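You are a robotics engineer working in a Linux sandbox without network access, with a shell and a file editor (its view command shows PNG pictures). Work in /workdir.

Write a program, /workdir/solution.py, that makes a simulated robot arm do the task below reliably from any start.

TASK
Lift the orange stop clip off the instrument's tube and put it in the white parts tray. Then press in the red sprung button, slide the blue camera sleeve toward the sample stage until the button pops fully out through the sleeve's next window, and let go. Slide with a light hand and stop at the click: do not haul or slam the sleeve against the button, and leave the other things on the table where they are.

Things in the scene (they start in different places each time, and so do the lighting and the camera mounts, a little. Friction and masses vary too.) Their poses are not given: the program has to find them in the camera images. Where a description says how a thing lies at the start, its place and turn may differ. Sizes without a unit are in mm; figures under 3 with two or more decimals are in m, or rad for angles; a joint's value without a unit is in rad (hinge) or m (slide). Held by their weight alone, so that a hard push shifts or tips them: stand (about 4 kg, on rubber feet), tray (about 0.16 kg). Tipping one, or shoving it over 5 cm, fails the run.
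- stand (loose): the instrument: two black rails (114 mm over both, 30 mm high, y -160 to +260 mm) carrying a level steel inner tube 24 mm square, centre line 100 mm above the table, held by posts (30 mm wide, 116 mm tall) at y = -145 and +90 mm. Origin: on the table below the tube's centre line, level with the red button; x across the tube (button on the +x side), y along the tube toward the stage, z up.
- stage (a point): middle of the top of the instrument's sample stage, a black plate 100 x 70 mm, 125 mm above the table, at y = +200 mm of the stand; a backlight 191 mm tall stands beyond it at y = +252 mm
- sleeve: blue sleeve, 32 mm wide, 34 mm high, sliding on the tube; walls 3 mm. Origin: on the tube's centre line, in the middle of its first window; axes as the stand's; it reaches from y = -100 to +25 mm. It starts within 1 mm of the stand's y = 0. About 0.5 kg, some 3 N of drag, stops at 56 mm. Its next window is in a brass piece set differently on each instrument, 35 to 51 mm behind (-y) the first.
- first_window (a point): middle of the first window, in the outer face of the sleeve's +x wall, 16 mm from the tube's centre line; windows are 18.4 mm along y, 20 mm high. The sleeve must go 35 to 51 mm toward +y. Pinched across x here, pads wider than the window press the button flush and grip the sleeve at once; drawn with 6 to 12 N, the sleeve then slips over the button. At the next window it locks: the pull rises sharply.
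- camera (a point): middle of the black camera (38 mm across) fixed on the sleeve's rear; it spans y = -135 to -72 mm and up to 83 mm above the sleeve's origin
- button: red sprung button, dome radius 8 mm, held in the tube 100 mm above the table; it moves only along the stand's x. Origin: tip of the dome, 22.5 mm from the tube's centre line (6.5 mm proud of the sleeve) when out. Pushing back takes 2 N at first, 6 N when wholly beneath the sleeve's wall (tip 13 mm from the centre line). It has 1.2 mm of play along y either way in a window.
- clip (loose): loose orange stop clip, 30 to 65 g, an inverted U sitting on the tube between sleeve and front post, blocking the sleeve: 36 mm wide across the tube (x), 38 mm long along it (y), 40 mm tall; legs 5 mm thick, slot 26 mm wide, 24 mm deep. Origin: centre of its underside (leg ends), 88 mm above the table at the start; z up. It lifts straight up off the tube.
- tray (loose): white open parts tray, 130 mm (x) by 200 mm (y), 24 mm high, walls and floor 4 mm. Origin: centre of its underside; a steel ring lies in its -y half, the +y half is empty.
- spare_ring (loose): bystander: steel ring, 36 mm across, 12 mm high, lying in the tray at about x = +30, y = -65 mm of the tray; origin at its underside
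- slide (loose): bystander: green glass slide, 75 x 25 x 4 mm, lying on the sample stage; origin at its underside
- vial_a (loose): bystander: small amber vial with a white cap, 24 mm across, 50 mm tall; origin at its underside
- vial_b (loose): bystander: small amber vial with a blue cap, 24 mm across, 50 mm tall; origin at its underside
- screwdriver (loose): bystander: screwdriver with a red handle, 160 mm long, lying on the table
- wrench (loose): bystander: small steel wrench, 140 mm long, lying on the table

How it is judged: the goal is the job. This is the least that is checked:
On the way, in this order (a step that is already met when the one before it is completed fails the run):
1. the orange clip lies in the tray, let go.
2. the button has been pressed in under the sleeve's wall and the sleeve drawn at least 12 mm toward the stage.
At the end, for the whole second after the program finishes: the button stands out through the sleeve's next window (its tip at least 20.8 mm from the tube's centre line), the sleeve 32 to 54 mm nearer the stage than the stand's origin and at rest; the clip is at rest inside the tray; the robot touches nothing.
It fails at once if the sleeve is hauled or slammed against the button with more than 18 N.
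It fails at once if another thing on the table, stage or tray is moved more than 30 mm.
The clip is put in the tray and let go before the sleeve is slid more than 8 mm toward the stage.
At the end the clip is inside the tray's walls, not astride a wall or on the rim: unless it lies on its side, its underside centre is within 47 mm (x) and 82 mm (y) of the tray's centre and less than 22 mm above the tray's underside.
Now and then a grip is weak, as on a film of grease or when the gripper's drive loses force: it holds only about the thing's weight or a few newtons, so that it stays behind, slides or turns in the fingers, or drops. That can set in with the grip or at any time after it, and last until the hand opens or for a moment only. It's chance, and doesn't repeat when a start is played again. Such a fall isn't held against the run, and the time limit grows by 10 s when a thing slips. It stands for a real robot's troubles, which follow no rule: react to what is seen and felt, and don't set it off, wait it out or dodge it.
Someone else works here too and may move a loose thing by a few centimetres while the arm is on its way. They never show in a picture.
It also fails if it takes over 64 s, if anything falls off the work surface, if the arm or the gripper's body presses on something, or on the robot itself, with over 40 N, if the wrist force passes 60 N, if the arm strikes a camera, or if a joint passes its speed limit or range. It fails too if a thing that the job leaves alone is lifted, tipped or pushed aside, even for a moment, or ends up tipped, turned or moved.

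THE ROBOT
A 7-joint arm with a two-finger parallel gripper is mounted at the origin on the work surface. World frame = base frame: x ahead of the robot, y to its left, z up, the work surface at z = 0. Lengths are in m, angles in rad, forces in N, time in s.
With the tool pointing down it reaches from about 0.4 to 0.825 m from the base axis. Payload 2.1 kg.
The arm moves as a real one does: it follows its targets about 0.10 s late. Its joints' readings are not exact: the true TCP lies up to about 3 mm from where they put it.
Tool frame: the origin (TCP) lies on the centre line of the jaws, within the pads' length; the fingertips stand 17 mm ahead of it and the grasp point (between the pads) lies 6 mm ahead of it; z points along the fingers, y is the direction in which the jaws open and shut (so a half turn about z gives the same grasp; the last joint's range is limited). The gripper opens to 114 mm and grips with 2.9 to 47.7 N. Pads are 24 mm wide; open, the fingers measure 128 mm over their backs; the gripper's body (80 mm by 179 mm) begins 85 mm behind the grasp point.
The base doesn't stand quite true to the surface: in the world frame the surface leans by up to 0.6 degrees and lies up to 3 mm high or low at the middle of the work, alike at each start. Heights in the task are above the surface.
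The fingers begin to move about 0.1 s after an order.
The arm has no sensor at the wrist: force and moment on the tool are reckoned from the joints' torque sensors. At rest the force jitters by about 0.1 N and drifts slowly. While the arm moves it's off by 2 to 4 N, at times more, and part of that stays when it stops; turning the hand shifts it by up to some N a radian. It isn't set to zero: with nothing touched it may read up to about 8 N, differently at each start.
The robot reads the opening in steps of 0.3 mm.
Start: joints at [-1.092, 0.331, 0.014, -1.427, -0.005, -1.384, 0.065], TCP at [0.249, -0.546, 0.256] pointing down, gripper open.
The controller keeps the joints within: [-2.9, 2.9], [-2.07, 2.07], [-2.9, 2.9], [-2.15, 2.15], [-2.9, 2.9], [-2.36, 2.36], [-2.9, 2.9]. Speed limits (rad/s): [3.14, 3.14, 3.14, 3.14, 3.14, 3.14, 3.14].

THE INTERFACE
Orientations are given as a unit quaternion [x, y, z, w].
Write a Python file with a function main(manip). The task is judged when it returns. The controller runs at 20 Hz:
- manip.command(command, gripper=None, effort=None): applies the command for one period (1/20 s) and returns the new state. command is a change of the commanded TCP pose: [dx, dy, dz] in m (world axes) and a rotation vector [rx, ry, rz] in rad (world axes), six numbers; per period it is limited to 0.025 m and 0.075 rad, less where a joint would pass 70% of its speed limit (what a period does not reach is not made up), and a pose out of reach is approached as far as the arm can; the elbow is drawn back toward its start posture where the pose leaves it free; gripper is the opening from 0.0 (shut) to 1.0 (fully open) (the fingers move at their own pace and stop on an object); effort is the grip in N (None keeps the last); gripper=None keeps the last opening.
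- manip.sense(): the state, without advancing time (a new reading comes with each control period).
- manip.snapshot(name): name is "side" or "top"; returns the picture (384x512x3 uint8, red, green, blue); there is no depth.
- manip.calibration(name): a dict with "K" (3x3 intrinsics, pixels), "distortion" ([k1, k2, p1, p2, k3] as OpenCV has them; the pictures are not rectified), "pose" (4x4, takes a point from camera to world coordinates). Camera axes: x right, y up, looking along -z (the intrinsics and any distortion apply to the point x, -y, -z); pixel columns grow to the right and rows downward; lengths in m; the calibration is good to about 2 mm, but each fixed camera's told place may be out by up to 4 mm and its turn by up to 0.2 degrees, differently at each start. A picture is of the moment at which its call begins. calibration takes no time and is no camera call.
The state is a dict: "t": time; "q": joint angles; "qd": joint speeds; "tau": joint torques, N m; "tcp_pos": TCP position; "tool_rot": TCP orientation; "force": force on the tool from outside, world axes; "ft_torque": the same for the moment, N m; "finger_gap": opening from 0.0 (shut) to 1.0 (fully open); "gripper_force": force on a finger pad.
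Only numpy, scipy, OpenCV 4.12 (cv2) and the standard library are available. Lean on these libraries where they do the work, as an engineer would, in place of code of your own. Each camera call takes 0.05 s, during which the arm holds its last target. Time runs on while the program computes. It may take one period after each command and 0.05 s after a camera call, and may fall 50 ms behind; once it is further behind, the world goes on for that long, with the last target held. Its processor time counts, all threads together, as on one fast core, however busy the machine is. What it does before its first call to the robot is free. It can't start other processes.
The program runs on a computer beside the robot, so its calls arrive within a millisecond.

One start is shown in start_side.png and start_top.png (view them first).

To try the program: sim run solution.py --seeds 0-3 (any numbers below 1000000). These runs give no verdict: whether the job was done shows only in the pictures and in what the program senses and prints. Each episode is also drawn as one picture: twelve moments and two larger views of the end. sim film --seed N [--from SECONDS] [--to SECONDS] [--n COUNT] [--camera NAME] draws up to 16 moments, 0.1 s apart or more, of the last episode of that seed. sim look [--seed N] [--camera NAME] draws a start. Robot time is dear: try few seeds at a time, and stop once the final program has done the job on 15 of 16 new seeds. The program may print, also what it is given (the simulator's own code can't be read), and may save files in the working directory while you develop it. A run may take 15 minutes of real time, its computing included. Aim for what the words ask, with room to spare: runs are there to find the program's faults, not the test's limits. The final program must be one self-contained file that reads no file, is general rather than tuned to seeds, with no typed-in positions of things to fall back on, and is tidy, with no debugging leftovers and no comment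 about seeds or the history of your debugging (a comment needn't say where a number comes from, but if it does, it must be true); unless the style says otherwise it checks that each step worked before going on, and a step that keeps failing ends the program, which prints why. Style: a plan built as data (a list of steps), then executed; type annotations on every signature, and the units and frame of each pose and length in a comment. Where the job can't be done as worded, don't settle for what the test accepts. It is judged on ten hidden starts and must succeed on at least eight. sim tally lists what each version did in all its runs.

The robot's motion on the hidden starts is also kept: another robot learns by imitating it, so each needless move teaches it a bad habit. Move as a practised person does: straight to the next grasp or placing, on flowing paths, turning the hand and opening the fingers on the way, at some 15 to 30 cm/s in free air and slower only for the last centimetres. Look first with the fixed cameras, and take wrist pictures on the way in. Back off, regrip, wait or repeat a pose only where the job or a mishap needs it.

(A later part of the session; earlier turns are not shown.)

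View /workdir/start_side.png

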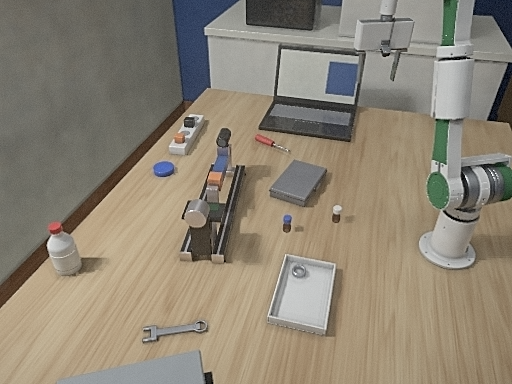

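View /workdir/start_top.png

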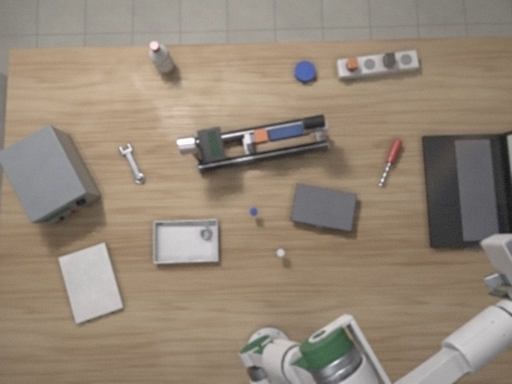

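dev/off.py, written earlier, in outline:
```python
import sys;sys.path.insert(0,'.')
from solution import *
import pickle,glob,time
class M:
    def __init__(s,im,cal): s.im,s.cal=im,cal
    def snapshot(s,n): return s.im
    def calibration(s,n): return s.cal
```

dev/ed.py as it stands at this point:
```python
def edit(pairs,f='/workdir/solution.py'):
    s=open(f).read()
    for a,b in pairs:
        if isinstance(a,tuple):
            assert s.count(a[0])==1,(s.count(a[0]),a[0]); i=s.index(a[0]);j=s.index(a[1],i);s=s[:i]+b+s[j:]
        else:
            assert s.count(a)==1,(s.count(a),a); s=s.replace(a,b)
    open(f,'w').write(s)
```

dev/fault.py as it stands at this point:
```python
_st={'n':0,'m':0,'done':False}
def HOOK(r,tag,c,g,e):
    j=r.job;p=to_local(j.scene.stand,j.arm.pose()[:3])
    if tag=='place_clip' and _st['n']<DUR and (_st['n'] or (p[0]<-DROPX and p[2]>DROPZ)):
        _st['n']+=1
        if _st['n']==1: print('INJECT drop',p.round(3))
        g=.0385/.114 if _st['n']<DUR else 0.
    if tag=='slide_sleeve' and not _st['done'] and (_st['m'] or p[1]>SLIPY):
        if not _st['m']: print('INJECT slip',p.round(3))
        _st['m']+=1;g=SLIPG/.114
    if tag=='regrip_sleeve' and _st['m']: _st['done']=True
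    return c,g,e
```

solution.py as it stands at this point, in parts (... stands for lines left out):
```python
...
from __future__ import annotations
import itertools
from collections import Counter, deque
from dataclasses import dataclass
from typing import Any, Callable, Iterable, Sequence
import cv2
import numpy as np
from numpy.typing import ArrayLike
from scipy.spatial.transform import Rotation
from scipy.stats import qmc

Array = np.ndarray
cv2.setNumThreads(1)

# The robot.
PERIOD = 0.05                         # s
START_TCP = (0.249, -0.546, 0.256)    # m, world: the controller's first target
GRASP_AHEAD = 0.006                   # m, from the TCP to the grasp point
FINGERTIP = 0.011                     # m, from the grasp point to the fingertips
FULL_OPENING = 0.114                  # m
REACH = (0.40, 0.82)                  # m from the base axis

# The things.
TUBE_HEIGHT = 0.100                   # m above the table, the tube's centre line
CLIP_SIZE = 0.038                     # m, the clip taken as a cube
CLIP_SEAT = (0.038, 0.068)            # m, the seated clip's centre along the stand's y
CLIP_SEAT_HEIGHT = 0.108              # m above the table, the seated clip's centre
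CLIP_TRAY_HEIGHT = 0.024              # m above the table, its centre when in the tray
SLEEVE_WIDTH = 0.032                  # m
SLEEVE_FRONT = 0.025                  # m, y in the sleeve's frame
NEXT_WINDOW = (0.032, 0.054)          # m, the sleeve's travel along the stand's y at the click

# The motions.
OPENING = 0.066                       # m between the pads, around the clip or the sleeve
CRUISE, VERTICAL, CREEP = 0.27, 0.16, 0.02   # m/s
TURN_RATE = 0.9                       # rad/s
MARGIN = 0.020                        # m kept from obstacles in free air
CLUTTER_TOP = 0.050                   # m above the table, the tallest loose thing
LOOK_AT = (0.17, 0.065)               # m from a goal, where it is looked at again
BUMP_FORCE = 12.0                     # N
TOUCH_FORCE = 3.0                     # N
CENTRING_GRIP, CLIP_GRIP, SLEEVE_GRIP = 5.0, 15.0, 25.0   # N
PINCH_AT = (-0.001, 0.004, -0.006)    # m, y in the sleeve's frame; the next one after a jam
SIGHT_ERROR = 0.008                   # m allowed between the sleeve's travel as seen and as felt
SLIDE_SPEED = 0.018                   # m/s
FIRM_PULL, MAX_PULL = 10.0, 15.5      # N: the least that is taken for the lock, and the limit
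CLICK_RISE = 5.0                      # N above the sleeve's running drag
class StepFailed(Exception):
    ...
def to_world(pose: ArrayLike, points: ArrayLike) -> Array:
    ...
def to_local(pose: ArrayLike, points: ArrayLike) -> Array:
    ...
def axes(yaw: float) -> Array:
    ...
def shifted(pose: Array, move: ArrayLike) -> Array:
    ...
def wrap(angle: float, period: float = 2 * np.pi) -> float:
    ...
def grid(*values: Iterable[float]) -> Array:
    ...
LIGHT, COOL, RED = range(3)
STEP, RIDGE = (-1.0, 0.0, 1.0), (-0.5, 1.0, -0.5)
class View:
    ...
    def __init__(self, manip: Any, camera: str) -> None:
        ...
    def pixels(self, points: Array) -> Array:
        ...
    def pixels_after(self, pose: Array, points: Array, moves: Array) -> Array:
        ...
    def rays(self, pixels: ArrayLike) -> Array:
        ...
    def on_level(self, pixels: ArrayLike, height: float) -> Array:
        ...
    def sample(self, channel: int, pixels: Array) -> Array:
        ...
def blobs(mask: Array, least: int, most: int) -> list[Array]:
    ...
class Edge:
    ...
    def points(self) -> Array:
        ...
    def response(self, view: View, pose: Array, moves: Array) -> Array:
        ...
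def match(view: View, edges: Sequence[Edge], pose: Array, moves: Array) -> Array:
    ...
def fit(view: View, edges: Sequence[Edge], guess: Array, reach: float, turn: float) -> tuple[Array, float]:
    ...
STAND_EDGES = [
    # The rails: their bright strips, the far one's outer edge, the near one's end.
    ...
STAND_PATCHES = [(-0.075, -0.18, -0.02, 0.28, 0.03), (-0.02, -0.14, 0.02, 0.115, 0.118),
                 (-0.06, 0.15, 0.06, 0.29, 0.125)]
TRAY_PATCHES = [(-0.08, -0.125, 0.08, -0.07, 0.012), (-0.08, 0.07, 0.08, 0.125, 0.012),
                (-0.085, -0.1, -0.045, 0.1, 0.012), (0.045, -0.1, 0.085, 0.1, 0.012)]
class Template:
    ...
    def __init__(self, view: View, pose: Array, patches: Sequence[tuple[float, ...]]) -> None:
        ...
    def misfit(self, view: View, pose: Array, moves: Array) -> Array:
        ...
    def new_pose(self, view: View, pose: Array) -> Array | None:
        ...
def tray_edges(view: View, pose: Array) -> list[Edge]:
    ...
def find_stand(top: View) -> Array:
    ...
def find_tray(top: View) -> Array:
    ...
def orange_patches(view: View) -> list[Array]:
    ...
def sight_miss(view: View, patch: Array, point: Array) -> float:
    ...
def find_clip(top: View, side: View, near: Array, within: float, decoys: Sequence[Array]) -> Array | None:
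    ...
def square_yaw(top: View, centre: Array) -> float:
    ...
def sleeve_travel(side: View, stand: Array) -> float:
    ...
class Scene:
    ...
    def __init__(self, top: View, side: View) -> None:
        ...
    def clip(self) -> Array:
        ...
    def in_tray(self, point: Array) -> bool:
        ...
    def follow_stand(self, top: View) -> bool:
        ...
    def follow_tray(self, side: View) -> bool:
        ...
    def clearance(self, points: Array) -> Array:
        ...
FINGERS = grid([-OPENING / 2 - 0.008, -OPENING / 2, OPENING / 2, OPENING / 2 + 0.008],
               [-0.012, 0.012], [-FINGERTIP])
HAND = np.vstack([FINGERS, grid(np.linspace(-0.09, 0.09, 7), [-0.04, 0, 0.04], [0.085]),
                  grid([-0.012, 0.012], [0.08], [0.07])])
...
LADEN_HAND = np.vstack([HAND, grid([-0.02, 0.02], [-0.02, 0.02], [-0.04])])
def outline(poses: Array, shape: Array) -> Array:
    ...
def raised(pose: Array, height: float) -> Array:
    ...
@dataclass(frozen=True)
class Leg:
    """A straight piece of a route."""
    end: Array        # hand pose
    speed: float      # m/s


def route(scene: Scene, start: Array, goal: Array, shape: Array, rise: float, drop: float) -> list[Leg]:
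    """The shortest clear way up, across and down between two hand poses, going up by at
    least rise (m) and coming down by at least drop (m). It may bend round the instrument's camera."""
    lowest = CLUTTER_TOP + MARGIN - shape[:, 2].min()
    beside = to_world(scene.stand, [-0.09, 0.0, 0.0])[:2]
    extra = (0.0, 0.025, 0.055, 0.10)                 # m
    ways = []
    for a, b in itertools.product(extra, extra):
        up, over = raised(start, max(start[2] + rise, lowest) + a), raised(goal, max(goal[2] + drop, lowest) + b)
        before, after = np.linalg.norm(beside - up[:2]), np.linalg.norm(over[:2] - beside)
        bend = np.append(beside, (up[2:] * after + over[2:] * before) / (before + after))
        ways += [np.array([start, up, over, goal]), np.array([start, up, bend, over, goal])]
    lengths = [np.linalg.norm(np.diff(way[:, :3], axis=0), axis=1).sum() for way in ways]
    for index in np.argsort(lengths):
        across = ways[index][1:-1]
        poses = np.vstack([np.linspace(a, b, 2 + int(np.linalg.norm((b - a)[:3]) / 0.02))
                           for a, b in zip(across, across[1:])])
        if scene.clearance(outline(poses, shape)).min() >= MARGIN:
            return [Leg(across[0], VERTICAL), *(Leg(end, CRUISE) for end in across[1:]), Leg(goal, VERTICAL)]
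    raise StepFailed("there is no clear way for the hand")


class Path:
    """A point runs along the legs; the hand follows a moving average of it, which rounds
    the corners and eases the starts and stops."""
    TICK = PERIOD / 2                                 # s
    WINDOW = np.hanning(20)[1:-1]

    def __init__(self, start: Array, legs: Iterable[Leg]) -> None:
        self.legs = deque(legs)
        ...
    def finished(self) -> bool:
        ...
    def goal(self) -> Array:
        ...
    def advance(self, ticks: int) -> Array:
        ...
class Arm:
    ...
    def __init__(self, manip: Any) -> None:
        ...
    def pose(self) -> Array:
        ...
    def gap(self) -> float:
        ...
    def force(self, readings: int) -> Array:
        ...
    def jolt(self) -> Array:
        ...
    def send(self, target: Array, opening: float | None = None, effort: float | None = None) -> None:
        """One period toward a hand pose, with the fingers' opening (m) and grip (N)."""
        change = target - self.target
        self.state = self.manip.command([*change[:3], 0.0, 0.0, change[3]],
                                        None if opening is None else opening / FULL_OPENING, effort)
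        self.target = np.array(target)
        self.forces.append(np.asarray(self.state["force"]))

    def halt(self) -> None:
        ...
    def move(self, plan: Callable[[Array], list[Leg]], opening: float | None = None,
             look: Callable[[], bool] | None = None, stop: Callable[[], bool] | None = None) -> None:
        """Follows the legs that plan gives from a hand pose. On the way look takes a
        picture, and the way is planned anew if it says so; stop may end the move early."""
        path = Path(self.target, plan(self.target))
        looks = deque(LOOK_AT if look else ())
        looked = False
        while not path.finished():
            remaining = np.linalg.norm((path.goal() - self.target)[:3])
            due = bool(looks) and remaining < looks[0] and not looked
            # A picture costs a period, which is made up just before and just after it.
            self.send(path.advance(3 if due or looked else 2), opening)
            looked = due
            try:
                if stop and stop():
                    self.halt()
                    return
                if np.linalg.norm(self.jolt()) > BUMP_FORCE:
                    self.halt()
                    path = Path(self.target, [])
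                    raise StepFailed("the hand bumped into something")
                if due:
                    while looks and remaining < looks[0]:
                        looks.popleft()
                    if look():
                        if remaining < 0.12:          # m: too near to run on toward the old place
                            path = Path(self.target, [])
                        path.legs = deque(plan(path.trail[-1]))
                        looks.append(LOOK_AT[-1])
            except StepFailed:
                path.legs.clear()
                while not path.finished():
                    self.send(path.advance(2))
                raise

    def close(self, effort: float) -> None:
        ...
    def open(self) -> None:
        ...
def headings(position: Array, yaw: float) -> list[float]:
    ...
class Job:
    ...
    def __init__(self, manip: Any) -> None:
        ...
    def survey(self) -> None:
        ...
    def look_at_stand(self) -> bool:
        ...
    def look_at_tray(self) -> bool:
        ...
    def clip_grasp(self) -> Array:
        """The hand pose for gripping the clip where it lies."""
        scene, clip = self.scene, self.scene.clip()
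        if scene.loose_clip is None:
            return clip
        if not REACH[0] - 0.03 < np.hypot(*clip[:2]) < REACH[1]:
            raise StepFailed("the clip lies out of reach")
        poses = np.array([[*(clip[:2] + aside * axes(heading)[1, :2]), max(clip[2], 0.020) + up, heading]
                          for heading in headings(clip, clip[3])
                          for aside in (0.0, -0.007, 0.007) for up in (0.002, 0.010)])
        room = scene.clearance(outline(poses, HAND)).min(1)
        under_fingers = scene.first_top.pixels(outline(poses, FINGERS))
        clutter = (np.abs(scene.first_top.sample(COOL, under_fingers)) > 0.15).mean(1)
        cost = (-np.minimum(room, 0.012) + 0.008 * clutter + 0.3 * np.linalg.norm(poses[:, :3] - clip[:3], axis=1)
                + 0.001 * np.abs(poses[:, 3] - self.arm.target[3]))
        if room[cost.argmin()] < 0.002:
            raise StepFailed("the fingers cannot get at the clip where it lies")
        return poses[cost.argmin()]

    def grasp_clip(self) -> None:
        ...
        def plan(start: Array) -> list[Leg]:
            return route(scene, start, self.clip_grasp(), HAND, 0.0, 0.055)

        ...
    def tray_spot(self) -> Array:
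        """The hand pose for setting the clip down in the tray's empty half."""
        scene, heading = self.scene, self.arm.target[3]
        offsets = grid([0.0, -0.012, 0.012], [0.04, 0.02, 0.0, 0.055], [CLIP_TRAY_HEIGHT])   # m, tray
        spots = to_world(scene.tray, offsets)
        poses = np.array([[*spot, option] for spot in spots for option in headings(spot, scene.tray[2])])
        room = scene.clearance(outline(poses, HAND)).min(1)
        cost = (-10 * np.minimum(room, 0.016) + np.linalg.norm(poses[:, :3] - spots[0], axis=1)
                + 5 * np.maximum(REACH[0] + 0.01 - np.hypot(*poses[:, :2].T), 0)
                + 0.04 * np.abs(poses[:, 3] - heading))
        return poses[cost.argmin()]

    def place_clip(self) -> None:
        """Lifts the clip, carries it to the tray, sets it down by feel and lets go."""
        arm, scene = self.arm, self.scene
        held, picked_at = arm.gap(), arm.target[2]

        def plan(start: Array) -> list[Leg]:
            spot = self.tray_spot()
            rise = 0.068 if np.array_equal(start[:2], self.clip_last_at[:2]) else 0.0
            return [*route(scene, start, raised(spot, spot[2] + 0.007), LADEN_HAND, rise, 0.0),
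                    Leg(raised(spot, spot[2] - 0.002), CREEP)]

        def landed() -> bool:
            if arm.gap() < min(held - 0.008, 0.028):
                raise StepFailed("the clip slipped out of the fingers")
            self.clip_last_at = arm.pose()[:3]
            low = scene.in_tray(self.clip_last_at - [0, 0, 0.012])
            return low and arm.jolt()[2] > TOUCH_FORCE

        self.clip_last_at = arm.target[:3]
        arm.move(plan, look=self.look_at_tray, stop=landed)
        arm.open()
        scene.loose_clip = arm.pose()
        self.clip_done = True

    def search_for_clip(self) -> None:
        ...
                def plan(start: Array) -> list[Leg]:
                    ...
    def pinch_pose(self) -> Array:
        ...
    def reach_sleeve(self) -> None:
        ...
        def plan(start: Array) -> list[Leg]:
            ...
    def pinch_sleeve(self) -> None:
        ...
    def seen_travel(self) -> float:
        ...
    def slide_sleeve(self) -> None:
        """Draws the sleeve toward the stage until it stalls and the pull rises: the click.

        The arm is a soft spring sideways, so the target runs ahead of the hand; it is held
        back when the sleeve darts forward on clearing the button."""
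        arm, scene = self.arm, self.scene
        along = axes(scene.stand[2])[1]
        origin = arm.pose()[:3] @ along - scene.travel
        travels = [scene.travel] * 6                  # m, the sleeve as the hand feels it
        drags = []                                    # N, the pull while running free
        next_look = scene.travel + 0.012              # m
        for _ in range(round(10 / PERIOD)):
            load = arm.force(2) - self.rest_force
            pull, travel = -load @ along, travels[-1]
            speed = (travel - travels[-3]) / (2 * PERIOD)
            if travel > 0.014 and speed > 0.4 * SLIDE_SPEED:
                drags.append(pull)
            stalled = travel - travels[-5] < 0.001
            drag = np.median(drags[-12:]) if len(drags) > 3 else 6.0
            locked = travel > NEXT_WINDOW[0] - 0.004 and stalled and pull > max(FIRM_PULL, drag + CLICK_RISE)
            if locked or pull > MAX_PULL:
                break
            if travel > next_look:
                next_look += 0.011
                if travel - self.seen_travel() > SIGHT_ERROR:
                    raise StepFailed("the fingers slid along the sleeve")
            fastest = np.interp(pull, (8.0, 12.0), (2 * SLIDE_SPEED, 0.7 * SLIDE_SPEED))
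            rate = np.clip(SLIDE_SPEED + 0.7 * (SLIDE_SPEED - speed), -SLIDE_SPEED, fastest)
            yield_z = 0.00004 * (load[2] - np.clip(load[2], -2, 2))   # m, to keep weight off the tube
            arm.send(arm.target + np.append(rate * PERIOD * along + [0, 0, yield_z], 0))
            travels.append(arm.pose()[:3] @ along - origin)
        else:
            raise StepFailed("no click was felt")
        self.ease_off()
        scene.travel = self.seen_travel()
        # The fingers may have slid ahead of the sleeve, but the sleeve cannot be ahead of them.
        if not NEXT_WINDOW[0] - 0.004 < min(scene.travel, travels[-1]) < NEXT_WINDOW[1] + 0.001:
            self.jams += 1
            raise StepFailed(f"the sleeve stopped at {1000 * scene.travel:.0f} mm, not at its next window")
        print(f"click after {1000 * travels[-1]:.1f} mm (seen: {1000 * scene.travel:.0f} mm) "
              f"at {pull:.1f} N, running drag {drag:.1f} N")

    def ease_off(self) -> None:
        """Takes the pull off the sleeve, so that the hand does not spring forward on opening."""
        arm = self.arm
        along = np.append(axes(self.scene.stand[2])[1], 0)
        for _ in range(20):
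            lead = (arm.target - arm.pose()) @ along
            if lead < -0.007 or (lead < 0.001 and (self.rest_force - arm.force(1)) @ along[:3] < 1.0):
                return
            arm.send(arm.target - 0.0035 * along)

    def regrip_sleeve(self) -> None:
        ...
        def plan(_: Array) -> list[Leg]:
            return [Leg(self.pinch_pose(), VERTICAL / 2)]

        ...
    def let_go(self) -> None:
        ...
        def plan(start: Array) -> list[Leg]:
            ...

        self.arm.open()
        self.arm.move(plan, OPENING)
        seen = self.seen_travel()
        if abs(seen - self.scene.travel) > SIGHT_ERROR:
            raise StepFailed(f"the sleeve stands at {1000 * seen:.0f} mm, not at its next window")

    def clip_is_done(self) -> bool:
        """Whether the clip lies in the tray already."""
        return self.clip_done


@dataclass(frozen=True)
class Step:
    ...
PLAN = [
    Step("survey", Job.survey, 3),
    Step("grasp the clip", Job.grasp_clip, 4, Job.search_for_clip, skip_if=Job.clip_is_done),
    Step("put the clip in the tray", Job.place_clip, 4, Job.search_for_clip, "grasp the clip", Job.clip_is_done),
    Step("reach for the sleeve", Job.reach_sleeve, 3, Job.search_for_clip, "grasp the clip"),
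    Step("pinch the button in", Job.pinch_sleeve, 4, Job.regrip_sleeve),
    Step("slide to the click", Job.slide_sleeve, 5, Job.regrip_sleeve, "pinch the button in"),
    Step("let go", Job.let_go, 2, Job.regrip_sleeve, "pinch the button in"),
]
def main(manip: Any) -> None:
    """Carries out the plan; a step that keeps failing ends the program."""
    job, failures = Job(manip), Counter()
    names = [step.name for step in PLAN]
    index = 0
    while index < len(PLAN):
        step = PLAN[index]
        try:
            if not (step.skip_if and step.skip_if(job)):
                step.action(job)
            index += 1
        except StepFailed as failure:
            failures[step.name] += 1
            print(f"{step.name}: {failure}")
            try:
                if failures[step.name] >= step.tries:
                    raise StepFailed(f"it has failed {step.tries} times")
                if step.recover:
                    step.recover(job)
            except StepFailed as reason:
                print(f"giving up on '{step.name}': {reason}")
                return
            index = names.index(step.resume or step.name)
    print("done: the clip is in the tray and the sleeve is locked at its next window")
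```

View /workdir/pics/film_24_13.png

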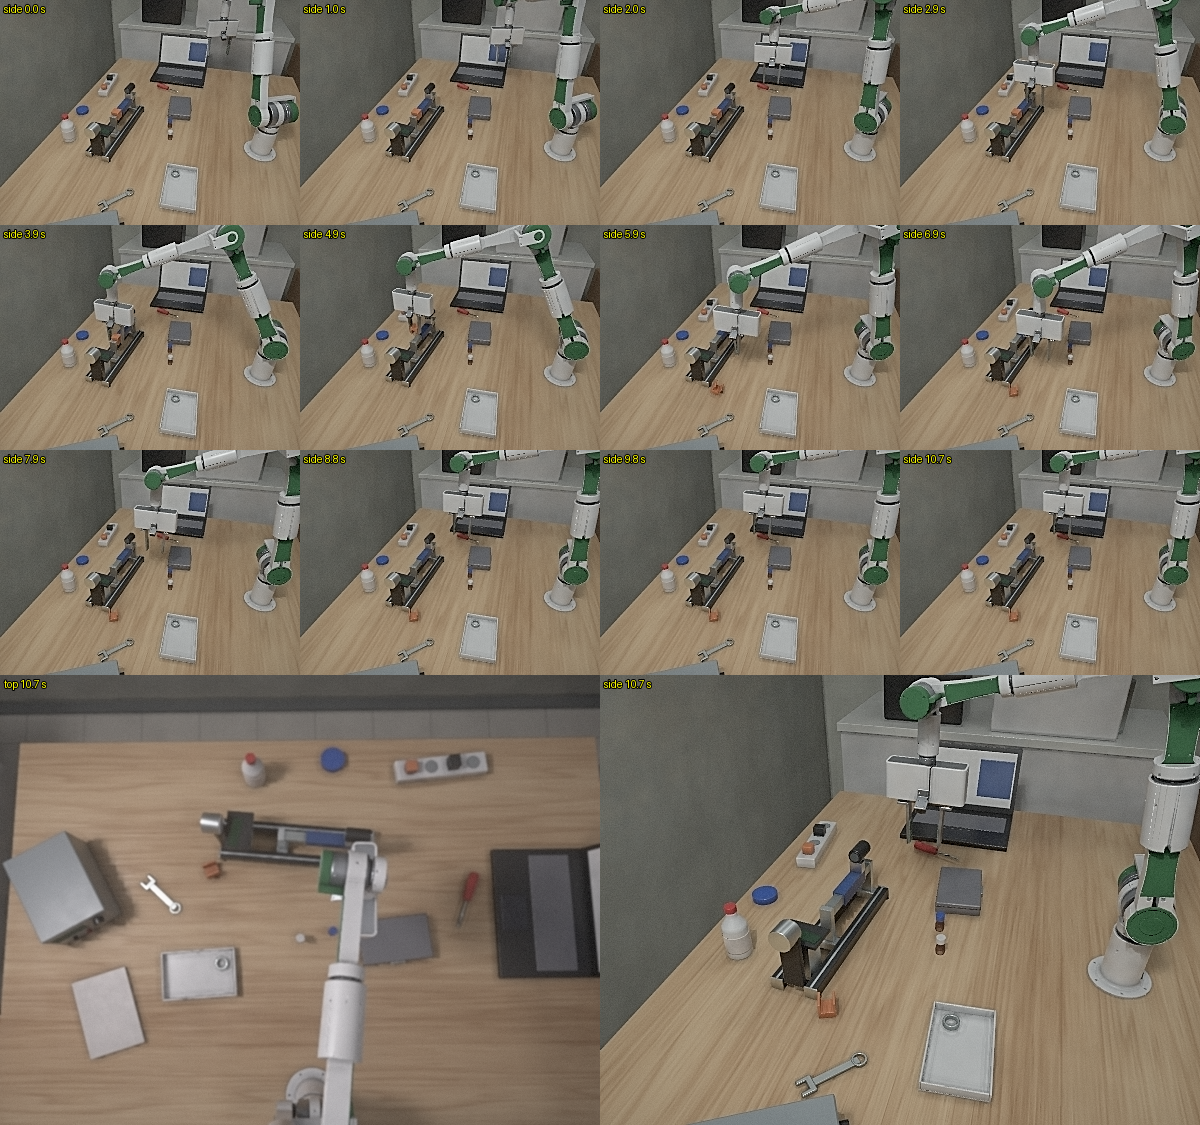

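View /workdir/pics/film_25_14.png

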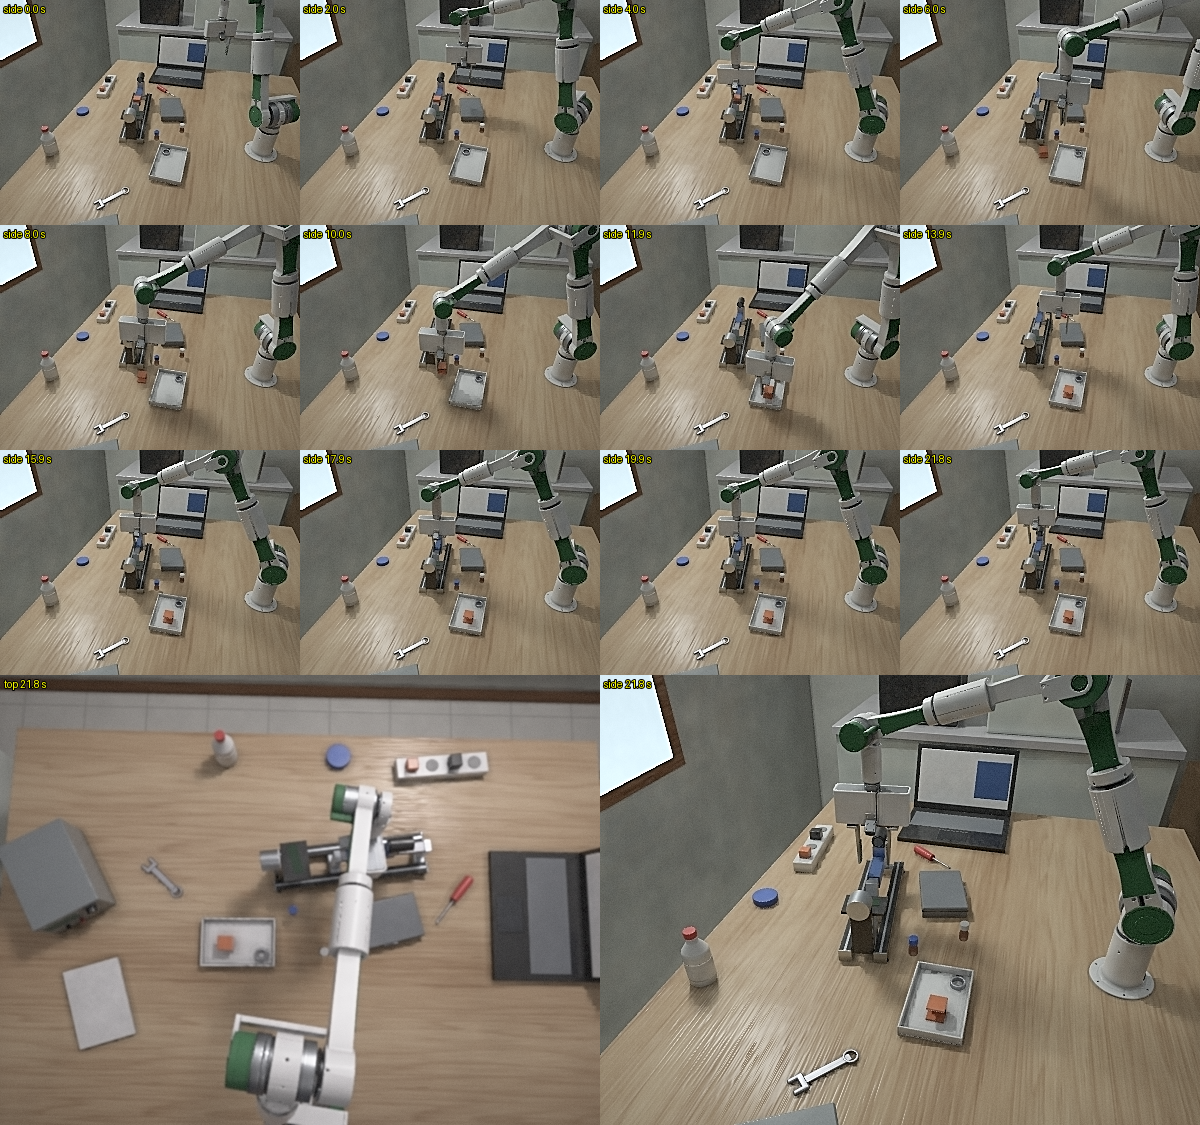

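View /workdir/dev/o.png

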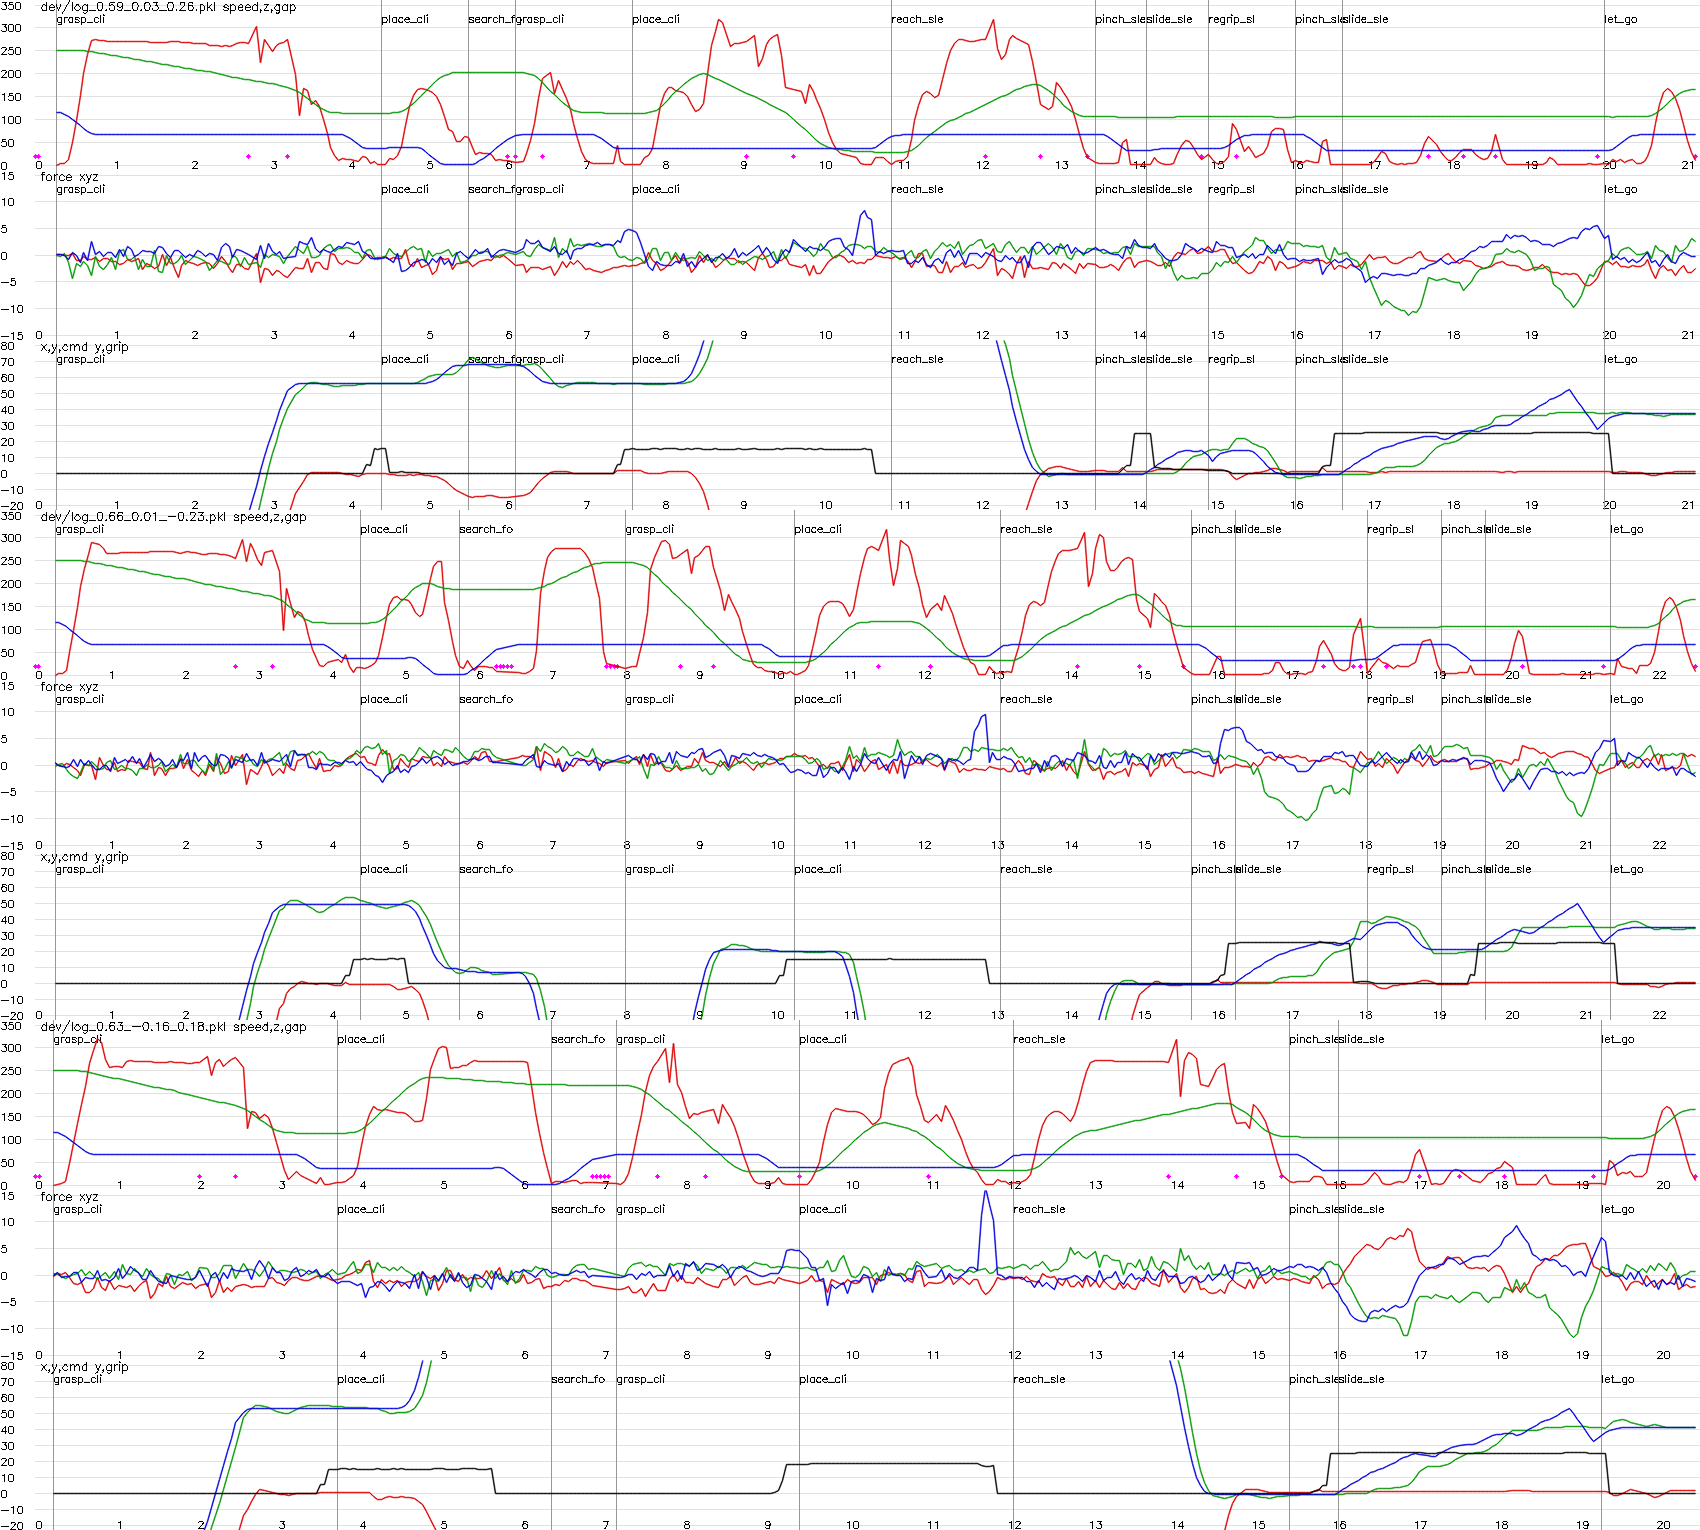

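```bash
cd /workdir; sim film --seed 14 --from 5.4 --to 8.2 --n 12 --camera side; cat > dev/reg.py <<'E'
import sys;sys.path.insert(0,'dev')
from off import *
R=[]
for f in sorted(glob.glob('dev/log_*.pkl')+glob.glob('dev/old/log_*.pkl')+glob.glob('dev/b*/log_*.pkl') if len(sys.argv)<2 else sys.argv[1:]):
    d=pickle.load(open(f,'rb'));S=d['S'];A=axes(S[2]);L=[l for l in d['log'] if l['tag']=='slide_sleeve']
    if not L: continue
    f0=[l for l in d['log'] if l['tag']=='pinch_sleeve'][0]['force'];F=np.array([A@(l['force']-f0) for l in L]);E=np.array([A@(l['cmd']-l['tcp_pos']) for l in L])*1e3
    k=np.argmin(F[:len(F)//2,1]);mis=np.degrees(S[2]-np.arctan2(S[1],S[0]));R.append([mis,*F[k],*E[k],*np.abs(F).max(0)])
np.set_printoptions(precision=1);print(np.array(sorted(R)))
E
python3 dev/reg.py
```

```text
picture: /workdir/pics/part_0_14.png
[[-13.6   1.3 -12.3  -5.1   0.1  15.9  -0.1   3.9  12.3   6.5]
 [ -8.4   2.7 -13.1  -3.8   0.1  18.7   0.7   5.   13.1   7.4]
 [ -4.7   2.4 -10.6  -3.    0.1  18.5   0.3   3.5  11.3   4.3]
 [ -3.7   4.7 -12.1  -6.    0.1  19.3   0.2   4.9  12.1   9.5]
 [ -3.    0.1 -10.4  -0.2   0.1  20.    0.6   3.3  11.2   4.1]
 [  0.3   2.2  -8.6  -2.6   0.1  18.2   0.5   2.5  11.1   4. ]
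 [  0.6   0.  -13.3  -1.6   0.1  18.    0.8   3.5  13.3  12.9]
 [  1.5   4.1 -11.1  -2.6   0.1  16.2   0.6   4.8  12.    4.1]
 [  3.2   1.2 -10.8  -1.8   0.1  18.2   0.5   3.7  10.8   6.5]
 [  3.7   3.6 -11.7  -6.1   0.1  22.4  -1.7   5.9  11.7  10.2]
 [  5.    4.4  -9.6  -9.4   0.2  19.2  -0.1   5.7   9.6  10.8]
 [  6.9   5.  -10.8  -5.2   0.2  18.9  -1.4   5.6  12.   10. ]
 [  8.5   0.3 -11.8   1.8   0.1  17.5   0.7   3.8  12.8   4.1]
 [ 23.    9.9 -11.9  -6.8   0.3  18.4  -2.    9.9  12.3  10.4]]
```

View /workdir/pics/part_0_14.png

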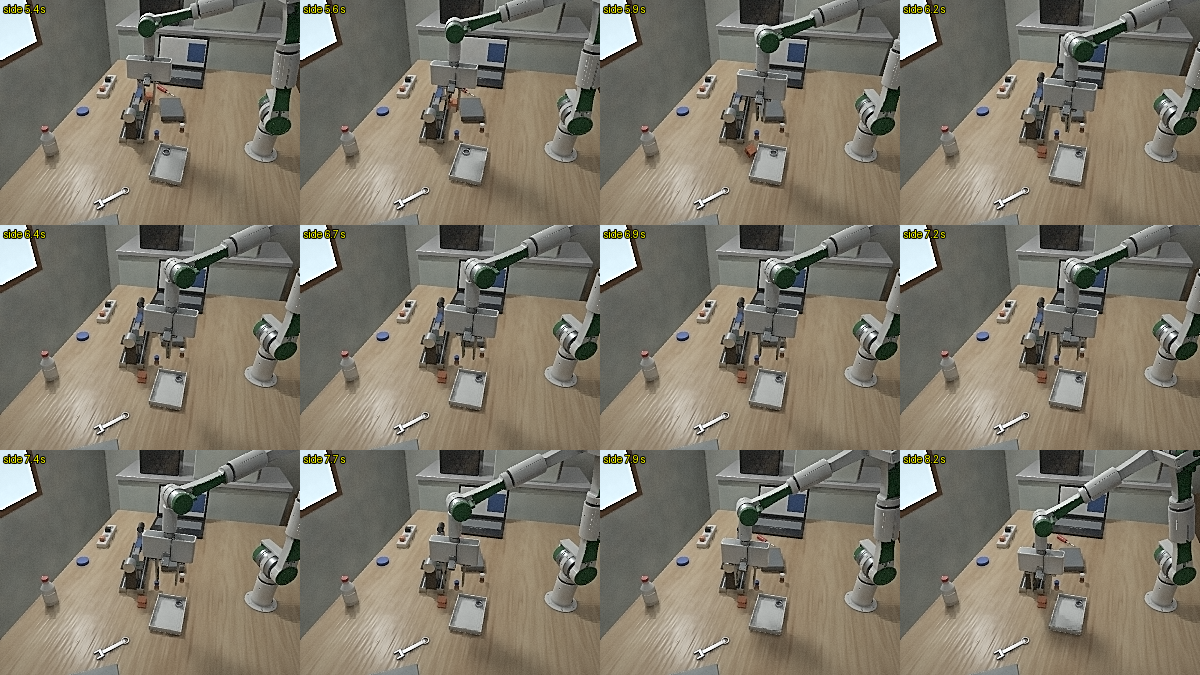

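```bash
cd /workdir; cat > dev/e5.py <<'E'
from ed import edit
edit([
(("def route(","class Path:"),'''def route(scene: Scene, start: Array, goal: Array, shape: Array, rise: float, drop: float) -> list[Leg]:
    """The quickest clear way up, across and down between two hand poses, going up by at least
    rise (m) and coming down by at least drop (m). It may bend round the camera or the stage."""
    lowest = CLUTTER_TOP + MARGIN - shape[:, 2].min()
    bends = to_world(scene.stand, [[-0.09, 0.0, 0.0], [-0.11, 0.15, 0.0]])[:, :2]
    extra = (0.0, 0.025, 0.055, 0.10)                 # m
    ways = []
    for a, b in itertools.product(extra, extra):
        up, over = raised(start, max(start[2] + rise, lowest) + a), raised(goal, max(goal[2] + drop, lowest) + b)
        ways.append(np.array([up, over]))
        for bend in bends:
            before, after = np.linalg.norm(bend - up[:2]), np.linalg.norm(over[:2] - bend)
            ways.append(np.array([up, np.append(bend, (up[2:] * after + over[2:] * before) / (before + after)), over]))
    times = [np.linalg.norm(np.diff(way[:, :3], axis=0), axis=1).sum() / CRUISE
             + (way[0, 2] + way[-1, 2]) / VERTICAL for way in ways]
    for index in np.argsort(times):
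        way = ways[index]
        poses = np.vstack([np.linspace(a, b, 2 + int(np.linalg.norm((b - a)[:3]) / 0.02 + abs(b[3] - a[3]) / 0.2))
                           for a, b in zip(way, way[1:])])
        if scene.clearance(outline(poses, shape)).min() >= MARGIN:
            return [Leg(way[0], VERTICAL), *(Leg(end, CRUISE) for end in way[1:]), Leg(goal, VERTICAL)]
    raise StepFailed("there is no clear way for the hand")


'''),
(("        poses = np.array([[*(clip[:2] + aside","        room = scene.clearance(outline(poses, HAND)).min(1)\n        under"),'''        # Jaws that come in askew turn the clip square as they close.
        options = grid([0.0, -0.25, 0.25, -0.5, 0.5], [0.0, -0.007, 0.007], [0.002, 0.010])   # rad, m aside, m up
        poses = np.array([[*(clip[:2] + aside * axes(heading)[1, :2]), max(clip[2], 0.020) + up, heading]
                          for skew, aside, up in options for heading in headings(clip, clip[3] + skew)])
        skews = np.repeat(np.abs(options[:, 0]), 2)
'''),
('''        cost = (-np.minimum(room, 0.012) + 0.008 * clutter + 0.3 * np.linalg.norm(poses[:, :3] - clip[:3], axis=1)
                + 0.001 * np.abs(poses[:, 3] - self.arm.target[3]))
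        if room[cost.argmin()] < 0.002:
            raise StepFailed("the fingers cannot get at the clip where it lies")
        return poses[cost.argmin()]
''','''        cost = (-np.minimum(room, 0.012) + 0.008 * clutter + 0.3 * np.linalg.norm(poses[:, :3] - clip[:3], axis=1)
                + 0.008 * skews + 0.001 * np.abs(poses[:, 3] - self.arm.target[3]))
        if room.max() < 0.002:
            raise StepFailed("the fingers cannot get at the clip where it lies")
        return poses[np.where(room < 0.002, np.inf, cost).argmin()]
'''),
("[0.04, 0.02, 0.0, 0.055]","[0.04, 0.055, 0.025, 0.01]"),
("along = axes(scene.stand[2])[1]\n","across, along, up = axes(scene.stand[2])\n"),
(("            yield_z = ","            travels.append"),'''            # Giving way to side loads (m per N beyond the reading's error) keeps them off the tube.
            give = sum(gain * (load @ axis - np.clip(load @ axis, -2, 2)) * axis
                       for gain, axis in ((0.00012, across), (0.00004, up)))
            arm.send(arm.target + np.append(rate * PERIOD * along + give, 0))
'''),
('''            lead = (arm.target - arm.pose()) @ along
''','''            strain = (arm.target - arm.pose()) * [1, 1, 1, 0]
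            lead = strain @ along
'''),
("arm.send(arm.target - 0.0035 * along)","arm.send(arm.target - 0.0035 * along - 0.25 * (strain - lead * along))"),
("        if not NEXT_WINDOW[0] - 0.004 < min(scene.travel, travels[-1]) < NEXT_WINDOW[1] + 0.001:\n",
"""        farthest = NEXT_WINDOW[1] + (SIGHT_ERROR if travels[0] else 0.001)
        if not NEXT_WINDOW[0] - 0.004 < min(scene.travel, travels[-1]) < farthest:
"""),
('''                print(f"giving up on '{step.name}': {reason}")
''','''                print(f"giving up on '{step.name}': {reason}")
                job.stand_down()
'''),
("    def clip_is_done(",'''    def stand_down(self) -> None:
        """Leaves the arm at rest with its fingers open."""
        for _ in range(10):
            self.arm.send(self.arm.target, OPENING)

    def clip_is_done('''),
])
E
cd dev; python3 e5.py; cd ..; cat > dev/cov.py <<'E'
import sys;sys.path.insert(0,'dev')
from off import *
d=pickle.load(open(glob.glob('dev/log_0.68*')[0],'rb'));P=d['pics'];s=Scene(V(P[0][3],d['cal']['top']),V(P[1][3],d['cal']['side']))
class A: target=np.zeros(4)
j=Job.__new__(Job);j.scene=s;j.arm=A;rng=np.random.default_rng(0)
for x,z in ((-.042,.05),(-.08,.02),(-.09,.02),(-.1,.02),(-.12,.02),(.085,.02)):
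    r=[]
    for y in np.arange(-.15,.33,.04):
        n=0
        for yaw in np.radians([0,-15,15,30,-30,45,7,-7,20]):
            s.loose_clip=np.append(to_world(s.stand,[x,y,z]),yaw+s.stand[2])
            try: g=j.clip_grasp();route(s,np.array([.5,0,.24,0]),g,HAND,0,.055);route(s,g,np.append(to_world(s.tray,[0,.04,.031]),0),LADEN_HAND,.068,0);n+=1
            except StepFailed: pass
        r.append(n)
    print(x,r)
E
python3 dev/cov.py
```

```text
-0.042 [0, 0, 0, 7, 9, 9, 9, 8, 8, 0, 0, 0]
-0.08 [9, 9, 9, 9, 9, 9, 8, 5, 0, 0, 7, 8]
-0.09 [9, 9, 9, 9, 9, 9, 9, 9, 9, 8, 9, 9]
-0.1 [9, 9, 9, 9, 9, 9, 9, 9, 9, 9, 9, 9]
-0.12 [9, 9, 9, 9, 9, 9, 9, 9, 9, 9, 9, 9]
0.085 [0, 0, 0, 0, 0, 0, 0, 8, 0, 0, 0, 0]
```

```bash
cd /workdir; cat > dev/e6.py <<'E'
from ed import edit
edit([
("[0.002, 0.010])   # rad","[0.002, 0.009, 0.016])   # rad"),
("CRUISE, VERTICAL, CREEP = 0.27, 0.16, 0.02   # m/s","CRUISE, VERTICAL = 0.27, 0.16         # m/s\nCAREFUL, CREEP = 0.07, 0.02           # m/s"),
("GRASP_AHEAD = 0.006 ","MAX_STEP = 0.024                      # m per period, within the controller's limit\nGRASP_AHEAD = 0.006 "),
("        change = target - self.target\n","        change = target - self.target\n        change *= MAX_STEP / max(np.linalg.norm(change[:3]), MAX_STEP)\n"),
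("self.target = np.array(target)","self.target = self.target + change"),
('''                path.legs.clear()
                while not path.finished():
                    self.send(path.advance(2))
''','''                # Coast to a stop, but come no lower: something may lie under the fingers.
                path.legs.clear()
                height = self.pose()[2]
                while not path.finished():
                    pose = path.advance(2)
                    self.send(raised(pose, max(pose[2], height)))
'''),
('''            return route(scene, start, self.clip_grasp(), HAND, 0.0, 0.055)
''','''            *legs, down = route(scene, start, self.clip_grasp(), HAND, 0.0, 0.055)
            if scene.loose_clip is None:
                return [*legs, down]
            return [*legs, Leg(raised(down.end, down.end[2] + 0.045), VERTICAL), Leg(down.end, CAREFUL)]
'''),
(("        held, picked_at =","        def landed"),'''        held, picked = arm.gap(), arm.target

        def plan(start: Array) -> list[Leg]:
            spot = self.tray_spot()
            rise = CLIP_LIFT if np.linalg.norm(start - picked) < 0.001 else 0.0
            return [*route(scene, start, raised(spot, spot[2] + 0.035), LADEN_HAND, rise, 0.0),
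                    Leg(raised(spot, spot[2] + 0.005), CAREFUL), Leg(raised(spot, spot[2] - 0.002), CREEP)]

'''),
("        self.clip_last_at = arm.target[:3]\n",""),
("CLUTTER_TOP = ","CLIP_LIFT = 0.068                     # m straight up, to clear the tube even if the clip has slid down\nCLUTTER_TOP = "),
("Leg(self.pinch_pose(), VERTICAL / 2)","Leg(self.pinch_pose(), CAREFUL)"),
])
E
cd dev; python3 e6.py; cd ..; sed -i 's/(p\[0\]<-DROPX and p\[2\]>DROPZ)/(p[0]<-DROPX and (p[2]>DROPZ if DROPZ>=0 else p[2]<-DROPZ))/' dev/fault.py; mv dev/log_* dev/old; rm dev/f1?.txt; . dev/mk.sh
mk 13 ".03,0,3,.033,.033"; mk 15 ".1,-.095,3,.003,.033"; mk 16 "-1,.125,3,.036,.0325";  mk 17 ".02,0,3,1,0"; cat dev/f1?.txt
```

```text
seed 13: ran (33.87 s, 0.12 s of it while the program computed)
  peaks (forces smoothed over 0.04 s; joint_speed as a share of its limit): {'wrist_N': 12.37, 'joint_speed': 0.38}
  printed:
    INJECT drop [-0.036  0.079  0.194]
    put the clip in the tray: the clip slipped out of the fingers
    grasp the clip: the fingers closed to 48 mm, not on the clip
    INJECT slip [-0.002  0.033  0.097]
    slide to the click: the fingers slid along the sleeve
    click after 51.1 mm (seen: 52 mm) at 11.1 N, running drag 6.0 N
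    done: the clip is in the tray and the sleeve is locked at its next window
    /workdir/dev/log_0.68_-0.01_0.31.pkl tube_x -1.8
seed 13 drawn, picture: /workdir/pics/film_26_13.png
1 run
seed 15: ran (9.62 s, 0.12 s of it while the program computed)
  peaks (forces smoothed over 0.04 s; joint_speed as a share of its limit): {'wrist_N': 33.37, 'joint_speed': 0.26}
  printed:
    INJECT drop [-0.259  0.197  0.094]
    put the clip in the tray: the hand bumped into something
    giving up on 'put the clip in the tray': the hand bumped into something
    /workdir/dev/log_0.65_0.08_0.28.pkl tube_x 2.1
seed 15 drawn, picture: /workdir/pics/film_27_15.png
1 run
seed 16: ran (23.14 s, 0.09 s of it while the program computed)
  peaks (forces smoothed over 0.04 s; joint_speed as a share of its limit): {'wrist_N': 13.49, 'joint_speed': 0.26}
  printed:
    INJECT drop [0.001 0.047 0.129]
    put the clip in the tray: the clip slipped out of the fingers
    INJECT slip [0.002 0.04  0.099]
    slide to the click: the fingers slid along the sleeve
    click after 44.0 mm (seen: 44 mm) at 11.7 N, running drag 6.0 N
    done: the clip is in the tray and the sleeve is locked at its next window
    /workdir/dev/log_0.63_-0.02_0.20.pkl tube_x 2.2
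seed 16 drawn, picture: /workdir/pics/film_28_16.png
1 run
seed 17: ran (16.67 s, 0.07 s of it while the program computed)
  peaks (forces smoothed over 0.04 s; joint_speed as a share of its limit): {'wrist_N': 24.7, 'joint_speed': 0.32}
  printed:
    INJECT drop [-0.025  0.039  0.192]
    put the clip in the tray: the clip slipped out of the fingers
    reach for the sleeve: the hand bumped into something
    giving up on 'reach for the sleeve': the hand bumped into something
    /workdir/dev/log_0.62_-0.11_-0.23.pkl tube_x 1.2
seed 17 drawn, picture: /workdir/pics/film_29_17.png
1 run
```

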